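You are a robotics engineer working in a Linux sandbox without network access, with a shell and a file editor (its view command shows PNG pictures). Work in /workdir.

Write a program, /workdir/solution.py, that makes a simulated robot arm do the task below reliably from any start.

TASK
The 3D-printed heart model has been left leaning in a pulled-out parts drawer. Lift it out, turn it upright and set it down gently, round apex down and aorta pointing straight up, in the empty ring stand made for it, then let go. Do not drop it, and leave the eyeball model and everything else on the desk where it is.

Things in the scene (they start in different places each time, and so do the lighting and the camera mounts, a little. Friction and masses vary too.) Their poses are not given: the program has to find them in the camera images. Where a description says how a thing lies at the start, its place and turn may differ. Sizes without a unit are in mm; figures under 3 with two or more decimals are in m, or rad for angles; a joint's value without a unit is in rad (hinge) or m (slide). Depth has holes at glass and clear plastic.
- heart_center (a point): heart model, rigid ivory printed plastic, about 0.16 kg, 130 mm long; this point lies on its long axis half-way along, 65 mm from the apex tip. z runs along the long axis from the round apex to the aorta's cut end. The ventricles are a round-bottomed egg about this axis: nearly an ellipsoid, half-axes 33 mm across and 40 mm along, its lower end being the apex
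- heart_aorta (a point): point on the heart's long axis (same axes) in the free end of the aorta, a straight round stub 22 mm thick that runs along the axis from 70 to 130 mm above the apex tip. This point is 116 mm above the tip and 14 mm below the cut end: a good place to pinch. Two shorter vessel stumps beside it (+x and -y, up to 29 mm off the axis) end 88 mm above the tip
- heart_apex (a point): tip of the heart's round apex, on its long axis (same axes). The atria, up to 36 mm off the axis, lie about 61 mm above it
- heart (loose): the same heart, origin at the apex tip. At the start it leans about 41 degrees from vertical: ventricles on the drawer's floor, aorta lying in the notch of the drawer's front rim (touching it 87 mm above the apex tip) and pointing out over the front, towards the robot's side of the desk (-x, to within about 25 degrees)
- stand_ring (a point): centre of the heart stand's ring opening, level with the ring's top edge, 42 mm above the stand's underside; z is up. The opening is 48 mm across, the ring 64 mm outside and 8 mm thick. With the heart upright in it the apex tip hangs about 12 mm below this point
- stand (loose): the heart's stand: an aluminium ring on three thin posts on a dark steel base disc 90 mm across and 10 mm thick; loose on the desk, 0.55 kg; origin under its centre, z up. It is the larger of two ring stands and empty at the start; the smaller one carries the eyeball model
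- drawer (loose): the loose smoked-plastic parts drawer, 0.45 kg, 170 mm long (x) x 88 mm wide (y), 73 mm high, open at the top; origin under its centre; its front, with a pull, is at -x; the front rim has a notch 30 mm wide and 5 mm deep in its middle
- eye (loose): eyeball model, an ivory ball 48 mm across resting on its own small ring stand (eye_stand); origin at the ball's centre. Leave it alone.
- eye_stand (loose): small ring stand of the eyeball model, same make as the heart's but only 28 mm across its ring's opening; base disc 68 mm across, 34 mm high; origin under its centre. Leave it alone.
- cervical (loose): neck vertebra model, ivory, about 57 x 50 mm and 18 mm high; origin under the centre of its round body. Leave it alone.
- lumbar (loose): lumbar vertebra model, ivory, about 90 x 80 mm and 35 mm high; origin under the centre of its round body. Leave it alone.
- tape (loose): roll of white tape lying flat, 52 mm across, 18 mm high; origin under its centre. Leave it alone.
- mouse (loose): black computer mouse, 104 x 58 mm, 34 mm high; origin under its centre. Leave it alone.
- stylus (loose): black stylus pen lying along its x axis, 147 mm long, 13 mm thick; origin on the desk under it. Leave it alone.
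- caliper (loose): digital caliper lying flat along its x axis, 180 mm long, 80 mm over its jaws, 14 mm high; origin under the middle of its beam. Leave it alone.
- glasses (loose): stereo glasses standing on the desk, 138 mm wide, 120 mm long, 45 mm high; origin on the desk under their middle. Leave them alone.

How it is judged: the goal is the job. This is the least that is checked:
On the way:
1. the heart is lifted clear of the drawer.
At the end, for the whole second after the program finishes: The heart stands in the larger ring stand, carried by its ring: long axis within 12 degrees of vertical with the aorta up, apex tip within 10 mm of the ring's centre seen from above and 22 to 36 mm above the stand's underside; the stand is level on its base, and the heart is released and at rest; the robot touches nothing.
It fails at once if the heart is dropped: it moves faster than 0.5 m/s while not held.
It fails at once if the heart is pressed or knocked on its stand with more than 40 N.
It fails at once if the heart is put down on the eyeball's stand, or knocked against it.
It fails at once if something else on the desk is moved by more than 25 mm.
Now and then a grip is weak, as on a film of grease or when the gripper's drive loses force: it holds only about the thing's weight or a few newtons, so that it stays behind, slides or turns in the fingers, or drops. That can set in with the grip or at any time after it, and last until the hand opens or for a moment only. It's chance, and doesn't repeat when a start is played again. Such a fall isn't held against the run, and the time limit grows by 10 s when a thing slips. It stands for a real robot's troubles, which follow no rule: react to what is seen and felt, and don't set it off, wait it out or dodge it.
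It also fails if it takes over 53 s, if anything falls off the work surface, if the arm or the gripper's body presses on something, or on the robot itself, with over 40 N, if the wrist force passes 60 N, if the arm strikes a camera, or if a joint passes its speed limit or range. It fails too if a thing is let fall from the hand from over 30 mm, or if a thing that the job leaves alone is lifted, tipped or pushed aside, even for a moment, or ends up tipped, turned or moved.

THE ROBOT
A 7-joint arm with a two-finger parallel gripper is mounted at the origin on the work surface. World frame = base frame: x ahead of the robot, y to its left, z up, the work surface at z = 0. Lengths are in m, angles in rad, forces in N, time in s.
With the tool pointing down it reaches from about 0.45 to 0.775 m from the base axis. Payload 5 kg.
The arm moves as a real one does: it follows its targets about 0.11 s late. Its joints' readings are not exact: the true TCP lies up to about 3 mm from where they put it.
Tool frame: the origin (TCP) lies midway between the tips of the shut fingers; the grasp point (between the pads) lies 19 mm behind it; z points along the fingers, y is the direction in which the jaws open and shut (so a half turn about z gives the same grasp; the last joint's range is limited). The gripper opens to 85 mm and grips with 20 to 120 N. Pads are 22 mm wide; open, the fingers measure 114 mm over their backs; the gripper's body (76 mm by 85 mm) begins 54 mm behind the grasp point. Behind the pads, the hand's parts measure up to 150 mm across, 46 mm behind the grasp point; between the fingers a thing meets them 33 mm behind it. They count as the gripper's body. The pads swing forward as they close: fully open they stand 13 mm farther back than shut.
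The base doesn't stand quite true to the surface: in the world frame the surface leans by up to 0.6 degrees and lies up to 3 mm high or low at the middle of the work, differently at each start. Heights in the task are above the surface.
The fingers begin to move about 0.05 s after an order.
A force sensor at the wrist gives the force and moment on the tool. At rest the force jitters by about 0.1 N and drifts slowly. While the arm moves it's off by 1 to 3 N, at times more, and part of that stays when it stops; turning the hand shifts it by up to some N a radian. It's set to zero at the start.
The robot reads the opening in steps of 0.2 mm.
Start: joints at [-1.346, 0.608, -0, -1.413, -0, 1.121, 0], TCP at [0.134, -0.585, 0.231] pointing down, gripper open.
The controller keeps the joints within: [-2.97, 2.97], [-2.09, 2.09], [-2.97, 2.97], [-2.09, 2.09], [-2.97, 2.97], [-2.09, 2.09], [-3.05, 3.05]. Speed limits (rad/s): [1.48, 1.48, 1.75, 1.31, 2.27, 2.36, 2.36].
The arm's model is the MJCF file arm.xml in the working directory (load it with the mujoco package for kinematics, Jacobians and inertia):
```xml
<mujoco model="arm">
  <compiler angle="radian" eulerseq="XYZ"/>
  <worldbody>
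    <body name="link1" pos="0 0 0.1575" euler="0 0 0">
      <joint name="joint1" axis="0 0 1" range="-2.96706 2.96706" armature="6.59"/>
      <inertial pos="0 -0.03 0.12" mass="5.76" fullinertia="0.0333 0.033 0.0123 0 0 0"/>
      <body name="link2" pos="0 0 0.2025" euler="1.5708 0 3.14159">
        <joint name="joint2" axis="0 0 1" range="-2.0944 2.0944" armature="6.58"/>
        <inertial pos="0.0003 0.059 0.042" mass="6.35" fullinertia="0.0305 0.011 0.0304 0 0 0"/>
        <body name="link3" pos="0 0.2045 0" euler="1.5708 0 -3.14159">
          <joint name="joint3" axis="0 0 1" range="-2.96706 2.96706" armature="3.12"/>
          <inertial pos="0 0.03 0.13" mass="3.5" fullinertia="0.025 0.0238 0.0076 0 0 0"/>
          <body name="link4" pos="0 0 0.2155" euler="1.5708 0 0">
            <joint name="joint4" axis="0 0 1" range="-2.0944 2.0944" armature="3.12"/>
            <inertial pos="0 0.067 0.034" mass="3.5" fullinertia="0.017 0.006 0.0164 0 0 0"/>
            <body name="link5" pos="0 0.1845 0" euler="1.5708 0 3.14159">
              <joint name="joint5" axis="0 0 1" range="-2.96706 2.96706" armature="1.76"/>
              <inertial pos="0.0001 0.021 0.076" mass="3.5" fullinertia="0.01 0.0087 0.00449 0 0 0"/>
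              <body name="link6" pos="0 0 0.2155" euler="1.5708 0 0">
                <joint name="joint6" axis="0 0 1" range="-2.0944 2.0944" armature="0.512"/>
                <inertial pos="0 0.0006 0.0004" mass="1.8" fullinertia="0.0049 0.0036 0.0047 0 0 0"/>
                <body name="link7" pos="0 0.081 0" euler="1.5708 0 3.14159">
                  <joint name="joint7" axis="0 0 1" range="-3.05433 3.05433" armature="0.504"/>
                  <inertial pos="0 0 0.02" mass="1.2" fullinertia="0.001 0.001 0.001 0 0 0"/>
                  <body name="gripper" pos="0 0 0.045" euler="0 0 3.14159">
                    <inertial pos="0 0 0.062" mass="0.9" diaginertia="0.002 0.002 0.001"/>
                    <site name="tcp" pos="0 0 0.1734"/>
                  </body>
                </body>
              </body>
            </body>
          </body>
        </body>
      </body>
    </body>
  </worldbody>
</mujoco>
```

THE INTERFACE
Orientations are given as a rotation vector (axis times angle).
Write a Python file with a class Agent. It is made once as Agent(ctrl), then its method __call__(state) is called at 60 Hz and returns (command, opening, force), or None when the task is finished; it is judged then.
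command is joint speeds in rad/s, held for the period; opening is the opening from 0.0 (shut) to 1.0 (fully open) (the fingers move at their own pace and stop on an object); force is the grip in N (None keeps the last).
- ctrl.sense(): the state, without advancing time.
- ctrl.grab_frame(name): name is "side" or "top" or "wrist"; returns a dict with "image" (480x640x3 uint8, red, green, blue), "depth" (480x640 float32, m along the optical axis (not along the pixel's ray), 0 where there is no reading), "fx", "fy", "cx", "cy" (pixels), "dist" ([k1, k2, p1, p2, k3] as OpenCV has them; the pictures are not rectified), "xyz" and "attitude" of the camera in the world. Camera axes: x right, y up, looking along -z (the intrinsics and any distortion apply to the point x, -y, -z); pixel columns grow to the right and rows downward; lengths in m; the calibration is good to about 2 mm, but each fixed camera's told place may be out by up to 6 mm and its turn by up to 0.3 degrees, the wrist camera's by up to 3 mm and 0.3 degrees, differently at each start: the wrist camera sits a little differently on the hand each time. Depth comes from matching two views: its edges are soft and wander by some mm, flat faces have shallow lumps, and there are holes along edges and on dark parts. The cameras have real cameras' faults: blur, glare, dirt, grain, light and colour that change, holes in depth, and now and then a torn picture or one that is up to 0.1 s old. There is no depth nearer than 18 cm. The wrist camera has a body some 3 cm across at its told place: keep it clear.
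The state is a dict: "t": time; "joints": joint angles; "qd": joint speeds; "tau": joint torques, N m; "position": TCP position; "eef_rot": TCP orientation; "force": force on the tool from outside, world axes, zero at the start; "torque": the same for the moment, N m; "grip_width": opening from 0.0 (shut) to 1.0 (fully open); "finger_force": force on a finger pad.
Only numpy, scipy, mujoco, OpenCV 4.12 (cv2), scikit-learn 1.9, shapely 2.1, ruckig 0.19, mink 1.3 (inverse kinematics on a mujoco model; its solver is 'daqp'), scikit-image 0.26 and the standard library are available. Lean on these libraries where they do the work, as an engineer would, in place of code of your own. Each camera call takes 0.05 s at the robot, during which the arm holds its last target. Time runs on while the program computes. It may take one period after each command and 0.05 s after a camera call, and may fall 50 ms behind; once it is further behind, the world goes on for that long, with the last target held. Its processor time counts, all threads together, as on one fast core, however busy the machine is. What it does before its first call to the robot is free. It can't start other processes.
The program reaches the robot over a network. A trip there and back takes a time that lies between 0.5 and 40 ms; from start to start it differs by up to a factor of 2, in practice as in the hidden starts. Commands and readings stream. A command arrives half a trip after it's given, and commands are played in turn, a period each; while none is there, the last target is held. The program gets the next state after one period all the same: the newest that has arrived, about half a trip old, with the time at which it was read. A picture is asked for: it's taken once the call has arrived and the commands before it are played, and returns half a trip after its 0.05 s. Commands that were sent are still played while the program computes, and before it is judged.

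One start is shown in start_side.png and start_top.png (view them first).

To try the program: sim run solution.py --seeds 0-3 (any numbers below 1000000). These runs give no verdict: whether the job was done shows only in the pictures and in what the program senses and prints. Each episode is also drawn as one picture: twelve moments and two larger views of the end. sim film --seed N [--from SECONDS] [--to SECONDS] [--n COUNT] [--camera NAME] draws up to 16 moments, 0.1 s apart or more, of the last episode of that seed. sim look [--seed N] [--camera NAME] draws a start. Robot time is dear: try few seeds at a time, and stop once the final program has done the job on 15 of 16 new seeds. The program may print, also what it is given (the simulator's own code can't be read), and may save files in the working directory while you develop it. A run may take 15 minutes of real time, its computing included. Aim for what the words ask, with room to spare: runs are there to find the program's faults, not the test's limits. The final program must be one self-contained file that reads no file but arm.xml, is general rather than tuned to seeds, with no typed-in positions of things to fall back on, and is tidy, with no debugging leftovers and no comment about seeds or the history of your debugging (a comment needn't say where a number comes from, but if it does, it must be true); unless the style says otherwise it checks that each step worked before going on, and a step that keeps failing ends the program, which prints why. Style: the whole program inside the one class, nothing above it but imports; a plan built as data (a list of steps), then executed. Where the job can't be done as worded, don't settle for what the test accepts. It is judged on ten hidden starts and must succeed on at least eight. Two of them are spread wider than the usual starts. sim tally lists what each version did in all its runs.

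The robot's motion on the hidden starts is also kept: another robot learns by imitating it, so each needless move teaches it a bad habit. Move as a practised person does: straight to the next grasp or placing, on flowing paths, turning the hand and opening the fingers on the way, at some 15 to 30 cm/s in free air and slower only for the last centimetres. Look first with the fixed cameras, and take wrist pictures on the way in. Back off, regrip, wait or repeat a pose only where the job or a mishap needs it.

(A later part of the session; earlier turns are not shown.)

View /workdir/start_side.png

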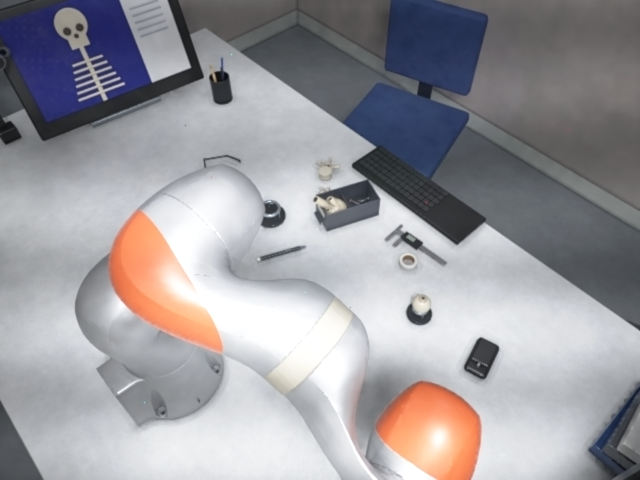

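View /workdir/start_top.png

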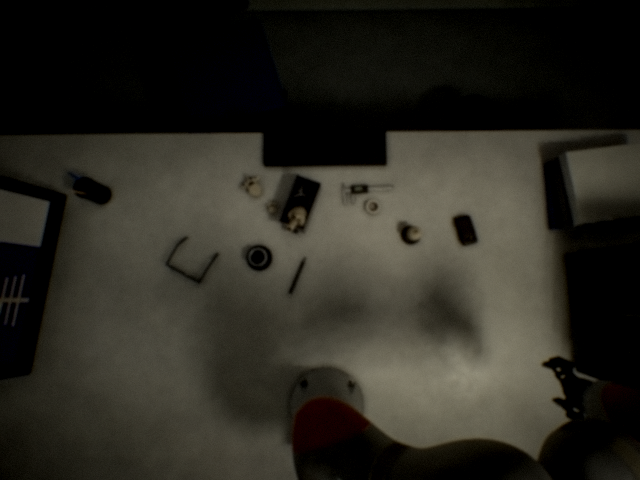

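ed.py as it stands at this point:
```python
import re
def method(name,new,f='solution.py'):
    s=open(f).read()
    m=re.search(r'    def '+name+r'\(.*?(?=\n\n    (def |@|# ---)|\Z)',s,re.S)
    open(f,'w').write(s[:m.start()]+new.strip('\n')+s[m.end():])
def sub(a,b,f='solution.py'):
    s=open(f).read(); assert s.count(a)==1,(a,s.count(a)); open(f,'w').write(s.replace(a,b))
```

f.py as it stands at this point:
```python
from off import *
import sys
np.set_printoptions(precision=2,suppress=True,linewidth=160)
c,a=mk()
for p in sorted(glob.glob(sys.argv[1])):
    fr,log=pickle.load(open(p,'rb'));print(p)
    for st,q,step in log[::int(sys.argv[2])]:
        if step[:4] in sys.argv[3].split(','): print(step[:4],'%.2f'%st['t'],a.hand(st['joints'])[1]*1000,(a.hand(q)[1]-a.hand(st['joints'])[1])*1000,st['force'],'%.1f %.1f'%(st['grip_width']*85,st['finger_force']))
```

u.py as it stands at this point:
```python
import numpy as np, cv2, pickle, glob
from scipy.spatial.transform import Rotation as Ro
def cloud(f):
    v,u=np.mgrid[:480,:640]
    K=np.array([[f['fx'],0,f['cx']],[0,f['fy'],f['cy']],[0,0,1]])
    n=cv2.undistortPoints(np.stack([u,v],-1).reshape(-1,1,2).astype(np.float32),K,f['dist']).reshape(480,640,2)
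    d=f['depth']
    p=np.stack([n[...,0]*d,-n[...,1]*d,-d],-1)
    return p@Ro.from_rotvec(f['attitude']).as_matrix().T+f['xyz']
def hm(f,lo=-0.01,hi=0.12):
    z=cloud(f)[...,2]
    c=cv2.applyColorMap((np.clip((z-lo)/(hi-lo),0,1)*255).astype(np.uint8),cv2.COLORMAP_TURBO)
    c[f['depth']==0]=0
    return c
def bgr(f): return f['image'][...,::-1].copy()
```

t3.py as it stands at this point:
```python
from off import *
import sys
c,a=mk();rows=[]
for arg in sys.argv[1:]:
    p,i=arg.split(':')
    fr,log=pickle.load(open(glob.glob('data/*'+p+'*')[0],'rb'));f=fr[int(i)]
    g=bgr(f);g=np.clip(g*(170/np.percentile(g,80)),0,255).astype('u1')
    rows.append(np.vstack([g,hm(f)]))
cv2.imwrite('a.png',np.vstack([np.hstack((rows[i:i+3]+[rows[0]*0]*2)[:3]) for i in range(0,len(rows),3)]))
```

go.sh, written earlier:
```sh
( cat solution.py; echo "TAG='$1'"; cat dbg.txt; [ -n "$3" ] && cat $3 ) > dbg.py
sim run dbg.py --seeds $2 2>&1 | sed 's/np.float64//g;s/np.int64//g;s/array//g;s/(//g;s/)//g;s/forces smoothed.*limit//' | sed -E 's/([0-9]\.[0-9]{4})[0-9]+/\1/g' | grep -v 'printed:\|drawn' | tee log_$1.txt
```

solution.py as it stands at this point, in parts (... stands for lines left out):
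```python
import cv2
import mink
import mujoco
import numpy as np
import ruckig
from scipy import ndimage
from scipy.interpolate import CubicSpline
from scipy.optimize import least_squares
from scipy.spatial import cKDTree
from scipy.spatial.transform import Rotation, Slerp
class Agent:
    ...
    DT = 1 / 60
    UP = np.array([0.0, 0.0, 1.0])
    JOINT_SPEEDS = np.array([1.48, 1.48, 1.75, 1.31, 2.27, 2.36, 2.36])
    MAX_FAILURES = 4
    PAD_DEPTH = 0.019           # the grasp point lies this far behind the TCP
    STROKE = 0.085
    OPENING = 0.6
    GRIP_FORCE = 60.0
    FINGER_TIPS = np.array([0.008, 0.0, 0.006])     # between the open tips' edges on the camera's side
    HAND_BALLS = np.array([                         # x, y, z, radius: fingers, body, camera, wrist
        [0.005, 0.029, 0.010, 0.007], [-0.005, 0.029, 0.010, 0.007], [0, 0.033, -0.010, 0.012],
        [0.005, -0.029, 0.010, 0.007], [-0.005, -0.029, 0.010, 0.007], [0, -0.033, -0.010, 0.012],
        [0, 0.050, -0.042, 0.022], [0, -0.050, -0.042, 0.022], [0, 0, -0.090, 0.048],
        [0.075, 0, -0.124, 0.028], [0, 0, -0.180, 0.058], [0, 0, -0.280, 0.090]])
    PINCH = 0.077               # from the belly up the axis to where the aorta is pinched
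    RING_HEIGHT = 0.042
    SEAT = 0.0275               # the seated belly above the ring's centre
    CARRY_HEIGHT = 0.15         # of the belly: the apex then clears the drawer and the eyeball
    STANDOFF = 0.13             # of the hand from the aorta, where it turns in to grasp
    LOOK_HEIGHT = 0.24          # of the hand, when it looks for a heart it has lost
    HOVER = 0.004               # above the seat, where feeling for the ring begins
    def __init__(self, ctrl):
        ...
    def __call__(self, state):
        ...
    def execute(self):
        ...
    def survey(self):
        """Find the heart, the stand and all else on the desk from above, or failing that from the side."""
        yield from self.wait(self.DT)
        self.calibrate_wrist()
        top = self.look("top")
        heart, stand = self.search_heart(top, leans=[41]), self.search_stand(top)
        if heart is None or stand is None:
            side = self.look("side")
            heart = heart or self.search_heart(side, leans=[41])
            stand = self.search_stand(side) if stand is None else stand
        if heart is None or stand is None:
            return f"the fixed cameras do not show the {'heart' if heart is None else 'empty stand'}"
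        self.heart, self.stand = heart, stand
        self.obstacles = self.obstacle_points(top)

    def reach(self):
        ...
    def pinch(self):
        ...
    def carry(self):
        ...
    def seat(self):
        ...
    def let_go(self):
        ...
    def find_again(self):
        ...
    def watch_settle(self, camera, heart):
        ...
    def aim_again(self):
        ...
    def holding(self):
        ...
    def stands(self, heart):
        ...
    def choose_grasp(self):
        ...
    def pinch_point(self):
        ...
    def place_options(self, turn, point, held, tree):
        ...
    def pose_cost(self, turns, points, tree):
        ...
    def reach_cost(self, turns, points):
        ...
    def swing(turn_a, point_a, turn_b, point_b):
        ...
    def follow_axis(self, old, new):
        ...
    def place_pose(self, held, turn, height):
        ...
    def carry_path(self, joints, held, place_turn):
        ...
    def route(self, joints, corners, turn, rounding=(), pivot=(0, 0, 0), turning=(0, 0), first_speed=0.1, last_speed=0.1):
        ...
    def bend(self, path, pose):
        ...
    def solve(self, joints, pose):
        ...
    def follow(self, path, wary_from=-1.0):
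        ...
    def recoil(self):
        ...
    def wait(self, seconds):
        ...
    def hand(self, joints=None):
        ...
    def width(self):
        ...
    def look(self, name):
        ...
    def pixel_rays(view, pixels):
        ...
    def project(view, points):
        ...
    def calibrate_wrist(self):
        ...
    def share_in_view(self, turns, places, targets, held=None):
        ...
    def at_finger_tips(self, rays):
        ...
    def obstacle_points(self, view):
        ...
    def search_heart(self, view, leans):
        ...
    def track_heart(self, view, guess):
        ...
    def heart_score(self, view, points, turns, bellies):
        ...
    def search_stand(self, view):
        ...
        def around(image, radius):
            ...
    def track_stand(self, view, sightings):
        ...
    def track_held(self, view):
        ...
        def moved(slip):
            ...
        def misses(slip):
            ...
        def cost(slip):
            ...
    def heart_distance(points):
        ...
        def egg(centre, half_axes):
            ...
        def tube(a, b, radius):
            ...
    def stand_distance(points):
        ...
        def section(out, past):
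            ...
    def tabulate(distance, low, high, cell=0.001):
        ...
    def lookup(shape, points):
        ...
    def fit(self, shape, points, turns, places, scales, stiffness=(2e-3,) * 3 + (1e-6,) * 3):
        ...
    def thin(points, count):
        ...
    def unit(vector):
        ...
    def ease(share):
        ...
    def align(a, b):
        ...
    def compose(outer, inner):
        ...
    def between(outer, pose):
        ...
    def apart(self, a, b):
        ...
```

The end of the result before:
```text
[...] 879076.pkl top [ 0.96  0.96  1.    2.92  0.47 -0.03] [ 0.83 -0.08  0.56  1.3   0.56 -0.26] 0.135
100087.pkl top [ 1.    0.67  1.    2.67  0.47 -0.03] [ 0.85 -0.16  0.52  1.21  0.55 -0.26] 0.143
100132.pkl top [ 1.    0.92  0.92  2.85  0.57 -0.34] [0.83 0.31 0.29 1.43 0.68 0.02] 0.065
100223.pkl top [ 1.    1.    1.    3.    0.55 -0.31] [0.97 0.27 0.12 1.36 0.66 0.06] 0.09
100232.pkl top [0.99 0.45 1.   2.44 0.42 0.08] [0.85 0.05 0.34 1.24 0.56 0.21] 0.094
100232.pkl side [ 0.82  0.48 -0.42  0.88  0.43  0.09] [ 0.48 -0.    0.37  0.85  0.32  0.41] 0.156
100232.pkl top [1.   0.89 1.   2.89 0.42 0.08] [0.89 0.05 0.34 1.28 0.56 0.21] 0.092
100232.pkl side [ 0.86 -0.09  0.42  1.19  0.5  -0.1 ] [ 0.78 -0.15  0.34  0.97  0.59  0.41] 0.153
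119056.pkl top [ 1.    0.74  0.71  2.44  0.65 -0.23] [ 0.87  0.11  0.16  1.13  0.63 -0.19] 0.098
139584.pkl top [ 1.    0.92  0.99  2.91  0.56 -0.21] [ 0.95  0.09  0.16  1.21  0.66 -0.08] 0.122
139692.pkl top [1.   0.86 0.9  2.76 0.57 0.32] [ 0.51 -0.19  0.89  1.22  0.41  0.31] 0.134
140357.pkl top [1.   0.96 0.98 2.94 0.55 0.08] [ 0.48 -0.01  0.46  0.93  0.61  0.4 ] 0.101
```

```bash
cd /workdir; cat > e7.py <<'E'
from ed import *
sub('''        heart, stand = self.search_heart(top, leans=[41]), self.search_stand(top)
        if heart is None or stand is None:
            side = self.look("side")
            heart = heart or self.search_heart(side, leans=[41])
            stand = self.search_stand(side) if stand is None else stand
''','''        stand = self.search_stand(top)
        heart = self.search_heart(top, leans=[41]) or self.search_heart(self.look("side"), leans=[41])
''')
sub('from above, or failing that from the side.','with the fixed cameras.')
E
python e7.py
cat > x1.txt <<'E'
Dbg=Agent
class Agent(Dbg):
    def track_stand(s,v,g):
        if hasattr(s,'true'): s.stand=s.true
        super().track_stand(v,g); s.true=s.stand.copy(); s.stand=s.stand+[.007,-.007,0]
E
cat > x2.txt <<'E'
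Dbg=Agent
class Agent(Dbg):
    t0=None;did=False
    def __call__(s,st):
        r=super().__call__(st)
        if s.step[:4]=='carr' and s.t0 is None: s.t0=st['t']
        if r and s.t0 and WHEN<st['t']-s.t0<WHEN+.25: return r[0],.33,r[2]
        return r
E
(cat x2.txt; echo WHEN=0.3) > x2a.txt; (cat x2.txt; echo WHEN=1.9) > x2b.txt
bash go.sh d 11 x1.txt; python f.py 'data/r_d*' 6 seat;  bash go.sh e 13 x2a.txt; bash go.sh f 9-10 x2b.txt
```

```text
seed 11: ran 12.61 s, 0.19 s of it while the program computed
  peaks : {'wrist_N': 14.72, 'joint_speed': 0.62}
    data/r_d_1799214318278.pkl
    [0.00] survey the desk
       search stand [0.418 0.078 0.042] [[0.99, 0.45, 1.  , 2.44, 0.42, 0.08], [0.85, 0.05, 0.34, 1.24, 0.56, 0.21]]
       search [ 147.5,   46.6, -176.1], [447. , 220.8,  38.4] [0.8, [0.45, 0.22, 0.04], 0.01, [ 0.57, -0.28,  0.03]]
    [0.02] reach for the aorta
       heart [155.2,  41.7, 170.2], [450.7, 225.5,  34.3] 0.75
       heart [155.4,  42. , 170.2], [451.1, 225.3,  34.5] 0.78
    [5.68] pinch the aorta
    [6.10] carry the heart to its stand
       stand None [0.4219, 0.0804, 0.0385], 12, 0.9163, -0.0041
       held 30.0, [38.5,  0. , 66.7] was 30.0 [38.5  0.  66.7] 0.2827, 0.3900
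       stand None [0.421 , 0.0846, 0.0398], 7, 0.8890, -0.0014
       held 30.0, [38.5,  0. , 66.7] was 30.0 [38.5  0.  66.7] 0.3370, 0.5904
    [9.18] seat the heart
       held 30.0, [38.5,  0. , 66.7] was 30.0 [38.5  0.  66.7] 0.2492, 0.0935
    [9.79] let go
       heart [-61.6,   1.1,   3.4], [426.8,  77.8,  66.6] 0.73
    11.1 s: the heart stands in its ring.
1 run
data/r_d_1799214318278.pkl
seat 9.26 [427.82  77.66 148.36] [ 0.17 -0.11 -0.95] [-1.23  1.53  3.06] 20.4 58.9
seat 9.36 [427.83  77.67 147.65] [ 0.16 -0.12 -1.14] [-1.23  1.45  2.73] 20.4 58.9
seat 9.46 [427.82  77.69 146.77] [ 0.17 -0.13 -1.16] [-1.28  1.5   2.88] 20.4 58.9
seat 9.56 [427.82  77.7  145.88] [ 0.17 -0.14 -1.17] [-1.32  1.32  2.66] 20.4 58.9
seat 9.66 [427.82  77.7  144.98] [ 0.17 -0.15 -1.17] [-1.01  1.46  3.01] 20.4 58.9
seat 9.76 [427.81  77.73 144.12] [ 0.14 -0.11 -0.98] [-1.8   2.09  6.64] 20.4 58.9
seed 13: ran 21.16 s, 0.64 s of it while the program computed
  peaks : {'wrist_N': 5.87, 'joint_speed': 0.66}
    data/r_e_1799214352461.pkl
    [0.00] survey the desk
       search stand [ 0.565 -0.213  0.042] [[ 1.  ,  0.92,  0.99,  2.91,  0.56, -0.21], [ 0.95,  0.09,  0.16,  1.21,  0.66, -0.08]]
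       search [169.6,  44.9, 167.6], [ 549.4, -100.8,   39. ] [0.79, [ 0.55, -0.1 ,  0.04], -0.08, [0.54, 0.37, 0.04]]
    [0.02] reach for the aorta
       heart [176.4,  41.4, 169.7], [ 539.6, -100.4,   40.8] 0.74
       heart [176.7,  41.5, 169.8], [ 539.6, -100.3,   40.9] 0.79
    [4.33] pinch the aorta
    [4.75] carry the heart to its stand
    5.8 s: could not carry the heart to its stand: the heart slipped out of the fingers
    [5.75] find the heart again
       search [175.8,  41. , 163.1], [ 539.2, -101.5,   41.5] [0.82, [ 0.54, -0.1 ,  0.04]]
       heart [176.2,  40.7, 163.7], [ 539.1, -101.3,   41.5] 0.8
       stand None [ 0.5577, -0.2147,  0.0433], 12, 0.9485, 0.0030
    [7.13] reach for the aorta
       heart [176.2,  40.9, 164.3], [ 539.1, -101.3,   41.5] 0.78
       heart [176.4,  40.7, 163.6], [ 539.4, -101.1,   41.5] 0.82
    [9.44] pinch the aorta
    [9.86] carry the heart to its stand
       stand None None
       held 103.8, [ 76.5,  -0. , -21.8] was 80.0 [75.8  0.  13.4] 1.2007, 3.0068, 0.7765, [ 0.4153, -0.0908, -0.0025, -0.0029]
    12.3 s: could not carry the heart to its stand: the heart turned in the fingers
    [12.31] aim at the stand again
       held 103.8, [ 76.5,  -0. , -21.8] was 103.8 [ 76.5  -0.  -21.8] 0.7528, -0.0090, 0.7251, [-0.0265, -0.0561, -0.0004, -0.0016]
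    [12.46] carry the heart to its stand
       stand None None
       held 81.4, [78.4, -0. ,  5.4] was 103.8 [ 76.5  -0.  -21.8] 1.0204, -0.8865, 0.5557, [-0.3904,  0.0514,  0.0012, -0.0035]
    14.0 s: could not carry the heart to its stand: the heart turned in the fingers
    [14.00] aim at the stand again
       held 81.4, [78.4, -0. ,  5.4] was 81.4 [78.4 -0.   5.4] 0.2808, 0.3774
    [14.15] carry the heart to its stand
       stand None None
       held 81.4, [78.4, -0. ,  5.4] was 81.4 [78.4 -0.   5.4] 0.5766, 0.7979
    [16.27] seat the heart
       held 81.4, [78.4, -0. ,  5.4] was 81.4 [78.4 -0.   5.4] 0.8395, 1.5046, 0.7109, [ 0.3425, -0.0424, -0.0012,  0.0021]
    [18.23] let go
       heart [ 62.2,   1.8, -23.5], [ 559. , -213.2,   67.1] 0.53
    19.7 s: the heart stands in its ring.
1 run
seed 9: ran 22.48 s, 0.58 s of it while the program computed
  peaks : {'wrist_N': 5.23, 'joint_speed': 0.66}
    data/r_f_1799214402552.pkl
    [0.00] survey the desk
       search stand [ 0.571 -0.336  0.042] [[ 1.  ,  0.92,  0.92,  2.85,  0.57, -0.34], [0.83, 0.31, 0.29, 1.43, 0.68, 0.02]]
       search [160.8,  45.2, 174.2], [574.6,  21.5,  42.3] [0.71, [0.57, 0.02, 0.04], 0.28, [0.64, 0.32, 0.03]]
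    [0.02] reach for the aorta
       heart [164.8,  41.6, 176.9], [564.4,  20. ,  37.8] 0.72
       heart [165.3,  41.7, 176.7], [564.9,  20.4,  37.8] 0.69
    [4.83] pinch the aorta
    [5.24] carry the heart to its stand
    7.8 s: could not carry the heart to its stand: the heart slipped out of the fingers
    [7.83] find the heart again
       search None 
       search [-80.5,  29.2, -92.6], [ 477.9, -207.4,   21.3] [0.53, [ 0.48, -0.21,  0.02], 0.42, [0.64, 0.32, 0.03]]
       heart [ -83.4,   34.2, -106.4], [ 479. , -211.8,   20.9] 0.39
       heart [-95.8,  39.6, -88.6], [ 480.3, -212.6,   23.7] 0.4
       heart [-95.7,  28.6, -91.1], [ 479.6, -206.2,   24.6] 0.55
       heart None 0.31
       search None 
    10.3 s: could not find the heart again: the heart has rolled out of sight
    [10.32] find the heart again
       search [-107.9,  104.2, -115.8], [ 471.2, -210.9,   33.3] [0.99, [ 0.47, -0.21,  0.03]]
       heart [-107.9,  104.3, -116.7], [ 471. , -211. ,   33.3] 0.98
       stand None None
    [12.17] reach for the aorta
       heart [-107.5,  104.3, -116.5], [ 471.3, -210. ,   33.5] 0.94
       heart [-107.3,  104.7, -116.7], [ 472.3, -209.7,   34.6] 0.89
    [14.58] pinch the aorta
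    [15.00] carry the heart to its stand
       stand None [ 0.5638, -0.3356,  0.0411], 12, 0.9452, 0.0005
       held -80.0, [-71.6,   0. ,  22.6] was -80.0 [-71.6   0.   22.6] [ 0.5638, -0.3356,  0.0411], 12, 0.9452, 0.0005
       stand None None
       held -80.0, [-71.6,   0. ,  22.6] was -80.0 [-71.6   0.   22.6] 4.5072, 32.7529, 4.4327, [ 0.1863, -0.    ,  0.0055,  0.0062]
    [18.75] seat the heart
       held -80.0, [-71.6,   0. ,  22.6] was -80.0 [-71.6   0.   22.6] 4.5072, 32.7529, 4.4327, [ 0.1863, -0.    ,  0.0055,  0.0062]
    [19.58] let go
       heart [152.3,   0.9, -17. ], [ 561.9, -336.9,   67.8] 0.8
    20.9 s: the heart stands in its ring.
seed 10: ran 27.07 s, 0.57 s of it while the program computed
  peaks : {'wrist_N': 43.2, 'joint_speed': 0.65}
    data/r_f_1799214402886.pkl
    [0.00] survey the desk
       search stand [ 0.553 -0.312  0.042] [[ 1.  ,  1.  ,  1.  ,  3.  ,  0.55, -0.31], [0.97, 0.27, 0.12, 1.36, 0.66, 0.06]]
       search [-176.2,   44.7, -176.8], [555.6,  37.4,  37.4] [0.58, [0.56, 0.04, 0.04], -0.05, [0.58, 0.3 , 0.03]]
    [0.02] reach for the aorta
       heart [-177.6,   41.1, -171.5], [549.1,  39.1,  39.6] 0.78
       heart [-177.4,   41.2, -172.6], [549.4,  39. ,  39.4] 0.8
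    [4.71] pinch the aorta
    [5.12] carry the heart to its stand
       stand None [ 0.5479, -0.3113,  0.0404], 12, 0.9447, 0.0016
       held 40.0, [49.5,  0. , 59. ] was 40.0 [49.5  0.  59. ] 0.2421, 0.3768
    7.7 s: could not carry the heart to its stand: the heart slipped out of the fingers
    [7.72] find the heart again
       search None 
       search [-52.8, 102.6,  88.3], [ 631.6, -268.5,   28.8] [0.82, [ 0.63, -0.27,  0.03], 0.07, [0.57, 0.3 , 0.04]]
       heart [-52.3, 102. ,  14.9], [ 633.6, -267.7,   29.6] 0.84
    [9.74] reach for the aorta
       heart [-53.9, 105. ,  32.9], [ 634.5, -263.9,   32.1] 0.85
       heart [-53.8, 104.4,  36.5], [ 635.8, -264.2,   33.1] 0.84
    12.9 s: could not reach for the aorta: touched something on the way
    [12.92] find the heart again
       search [-53.7, 105. , 163.1], [ 634.5, -264.3,   31.7] [0.84, [ 0.63, -0.26,  0.03]]
       heart [-54.3, 105.1,  35.9], [ 634.3, -264.3,   31.8] 0.82
       stand None [ 0.5503, -0.3143,  0.0412], 12, 0.9113, -0.0012
    [14.96] reach for the aorta
       heart [-54.1, 104.9,  35.9], [ 634.6, -264.6,   31.8] 0.84
       heart [-54. , 104.6,  34.9], [ 635.5, -264.2,   32.7] 0.85
    17.1 s: could not reach for the aorta: touched something on the way
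    [17.11] find the heart again
       search [-54.6, 104.8,  32.3], [ 634.4, -264.4,   31.7] [0.84, [ 0.63, -0.26,  0.03]]
       heart [-54. , 104.9, 172.6], [ 634.3, -264.4,   31.6] 0.8
       stand None [ 0.5505, -0.3143,  0.0411], 12, 0.8961, -0.0014
    [19.16] reach for the aorta
       heart [-54.2, 104.9,  36.7], [ 634.7, -264.3,   31.7] 0.82
       heart [-53.9, 104.6,  36.3], [ 635.6, -264.1,   32.6] 0.86
    21.3 s: could not reach for the aorta: touched something on the way
    [21.31] find the heart again
       search [ -54.2,  105. , -166.8], [ 634. , -264.3,   31.5] [0.81, [ 0.63, -0.26,  0.03]]
       heart [-54. , 105.1,  27.7], [ 634.3, -264.3,   31.5] 0.82
       stand None [ 0.5503, -0.3144,  0.041 ], 12, 0.9137, -0.0015
    [23.36] reach for the aorta
       heart [ -53.9,  104.5, -172.4], [ 634.7, -264. ,   31.8] 0.83
       heart [-54.2, 104.7,  34.5], [ 636.5, -263.9,   33.1] 0.86
    25.6 s: could not reach for the aorta: touched something on the way
    Giving up: could not reach for the aorta in 4 tries.
2 run
```

```bash
cd /workdir; python - <<'E'
from u import *
for k in('402886','402552'):
    fr,log=pickle.load(open(glob.glob('data/*'+k+'*')[0],'rb'));print([(i,f['cam'],f['step'][:4]) for i,f in enumerate(fr)][:20])
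E
python t3.py 402886:5 402886:9 402886:10 402552:4 402552:5 402552:13; python f.py 'data/*402886*' 4 reac | awk '$2>12 && $2<13'; ls -t pics | head -3
```

View /workdir/a.png

```bash
cd /workdir; sim film --seed 10 --from 7 --to 13 --n 12 --camera side; cp pics/$(ls -t pics | head -1) b.png
```

View /workdir/b.png

```text
[(0, 'wrist', 'surv'), (1, 'top', 'surv'), (2, 'wrist', 'reac'), (3, 'wrist', 'reac'), (4, 'wrist', 'carr'), (5, 'wrist', 'find'), (6, 'top', 'find'), (7, 'top', 'find'), (8, 'wrist', 'reac'), (9, 'wrist', 'reac'), (10, 'wrist', 'find'), (11, 'wrist', 'find'), (12, 'wrist', 'reac'), (13, 'wrist', 'reac'), (14, 'wrist', 'find'), (15, 'wrist', 'find'), (16, 'wrist', 'reac'), (17, 'wrist', 'reac'), (18, 'wrist', 'find'), (19, 'wrist', 'find')]
[(0, 'wrist', 'surv'), (1, 'top', 'surv'), (2, 'wrist', 'reac'), (3, 'wrist', 'reac'), (4, 'wrist', 'find'), (5, 'top', 'find'), (6, 'top', 'find'), (7, 'top', 'find'), (8, 'top', 'find'), (9, 'top', 'find'), (10, 'wrist', 'find'), (11, 'wrist', 'find'), (12, 'wrist', 'reac'), (13, 'wrist', 'reac'), (14, 'wrist', 'carr'), (15, 'wrist', 'carr'), (16, 'wrist', 'seat'), (17, 'wrist', 'let '), (18, 'top', 'end'), (19, 'side', 'end')]
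reac 12.07 [ 659.22 -347.15   90.51] [  6.59   3.51 -15.12] [ 0.98  0.56 -0.72] 50.9 0.0
reac 12.13 [ 663.02 -345.26   82.05] [  5.33   3.87 -13.76] [ 1.05 -0.14 -0.8 ] 50.9 0.0
reac 12.20 [ 666.12 -343.14   74.25] [  4.23   4.09 -12.36] [ 1.59 -0.91  0.11] 50.9 0.0
reac 12.27 [ 668.55 -340.85   67.25] [  3.54   3.91 -11.11] [ 0.89 -0.51 -0.09] 50.9 0.0
reac 12.33 [ 670.58 -338.64   60.96] [ 2.88  3.75 -9.97] [ 1.06 -0.17 -0.14] 50.9 0.0
reac 12.40 [ 672.24 -336.52   55.31] [ 2.43  3.48 -8.96] [ 0.43 -0.11  0.22] 50.9 0.0
reac 12.47 [ 673.63 -334.54   50.24] [ 2.1   3.18 -8.08] [-0.04  0.14 -0.34] 50.9 0.0
reac 12.53 [ 674.82 -332.72   45.68] [ 1.83  2.93 -7.34] [ 0.45 -0.36 -0.24] 50.9 0.0
reac 12.60 [ 675.85 -331.07   41.54] [ 1.65  2.71 -6.76] [ 0.51  0.19 -0.01] 50.9 0.0
reac 12.67 [ 676.78 -329.54   37.75] [ 1.51  2.51 -6.22] [ 1.   -0.11 -0.59] 50.9 0.0
reac 12.73 [ 677.62 -328.12   34.26] [ 1.33  2.22 -5.49] [0.78 0.08 0.2 ] 50.9 0.0
reac 12.80 [ 678.37 -326.83   31.12] [ 1.05  1.74 -4.33] [0.99 0.03 0.22] 50.9 0.2
reac 12.87 [ 678.78 -326.51   29.45] [-0.62 -0.48  2.7 ] [-18.31 -11.46  34.32] 51.1 18.3
film_26_10.png
film_26_9.png
film_24_13.png
```

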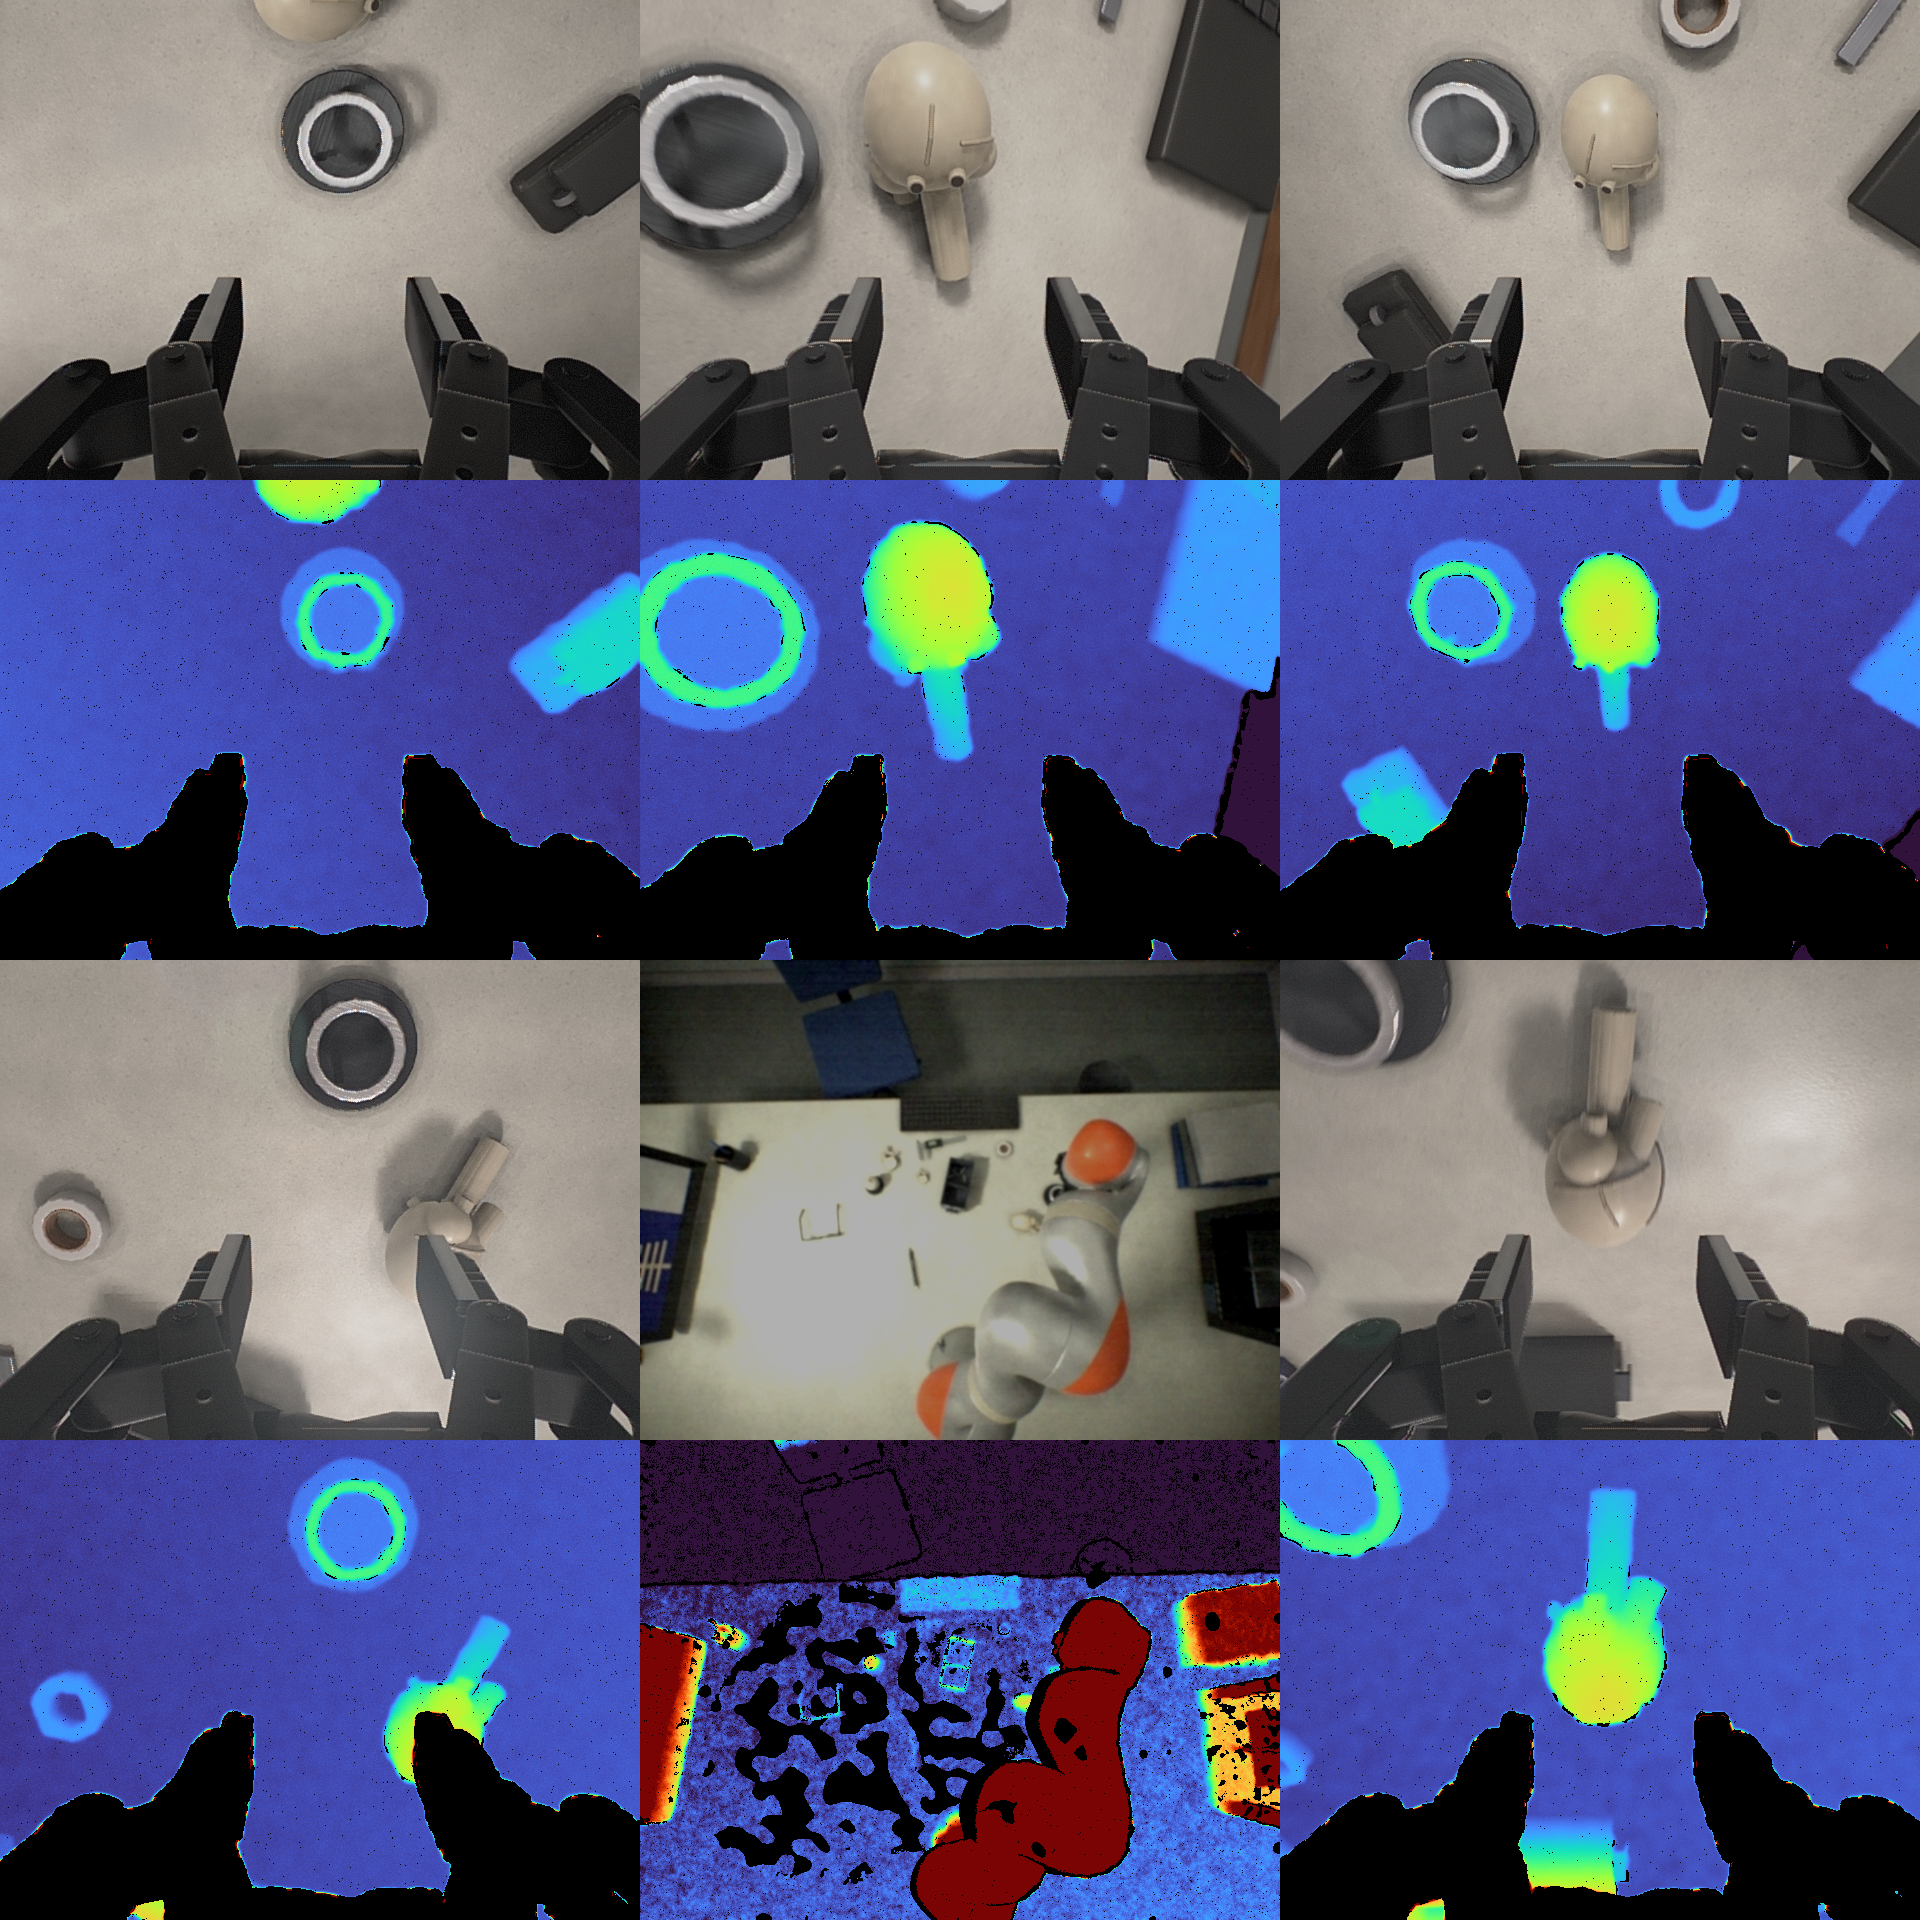

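```text
picture: /workdir/pics/part_1_10.png
```

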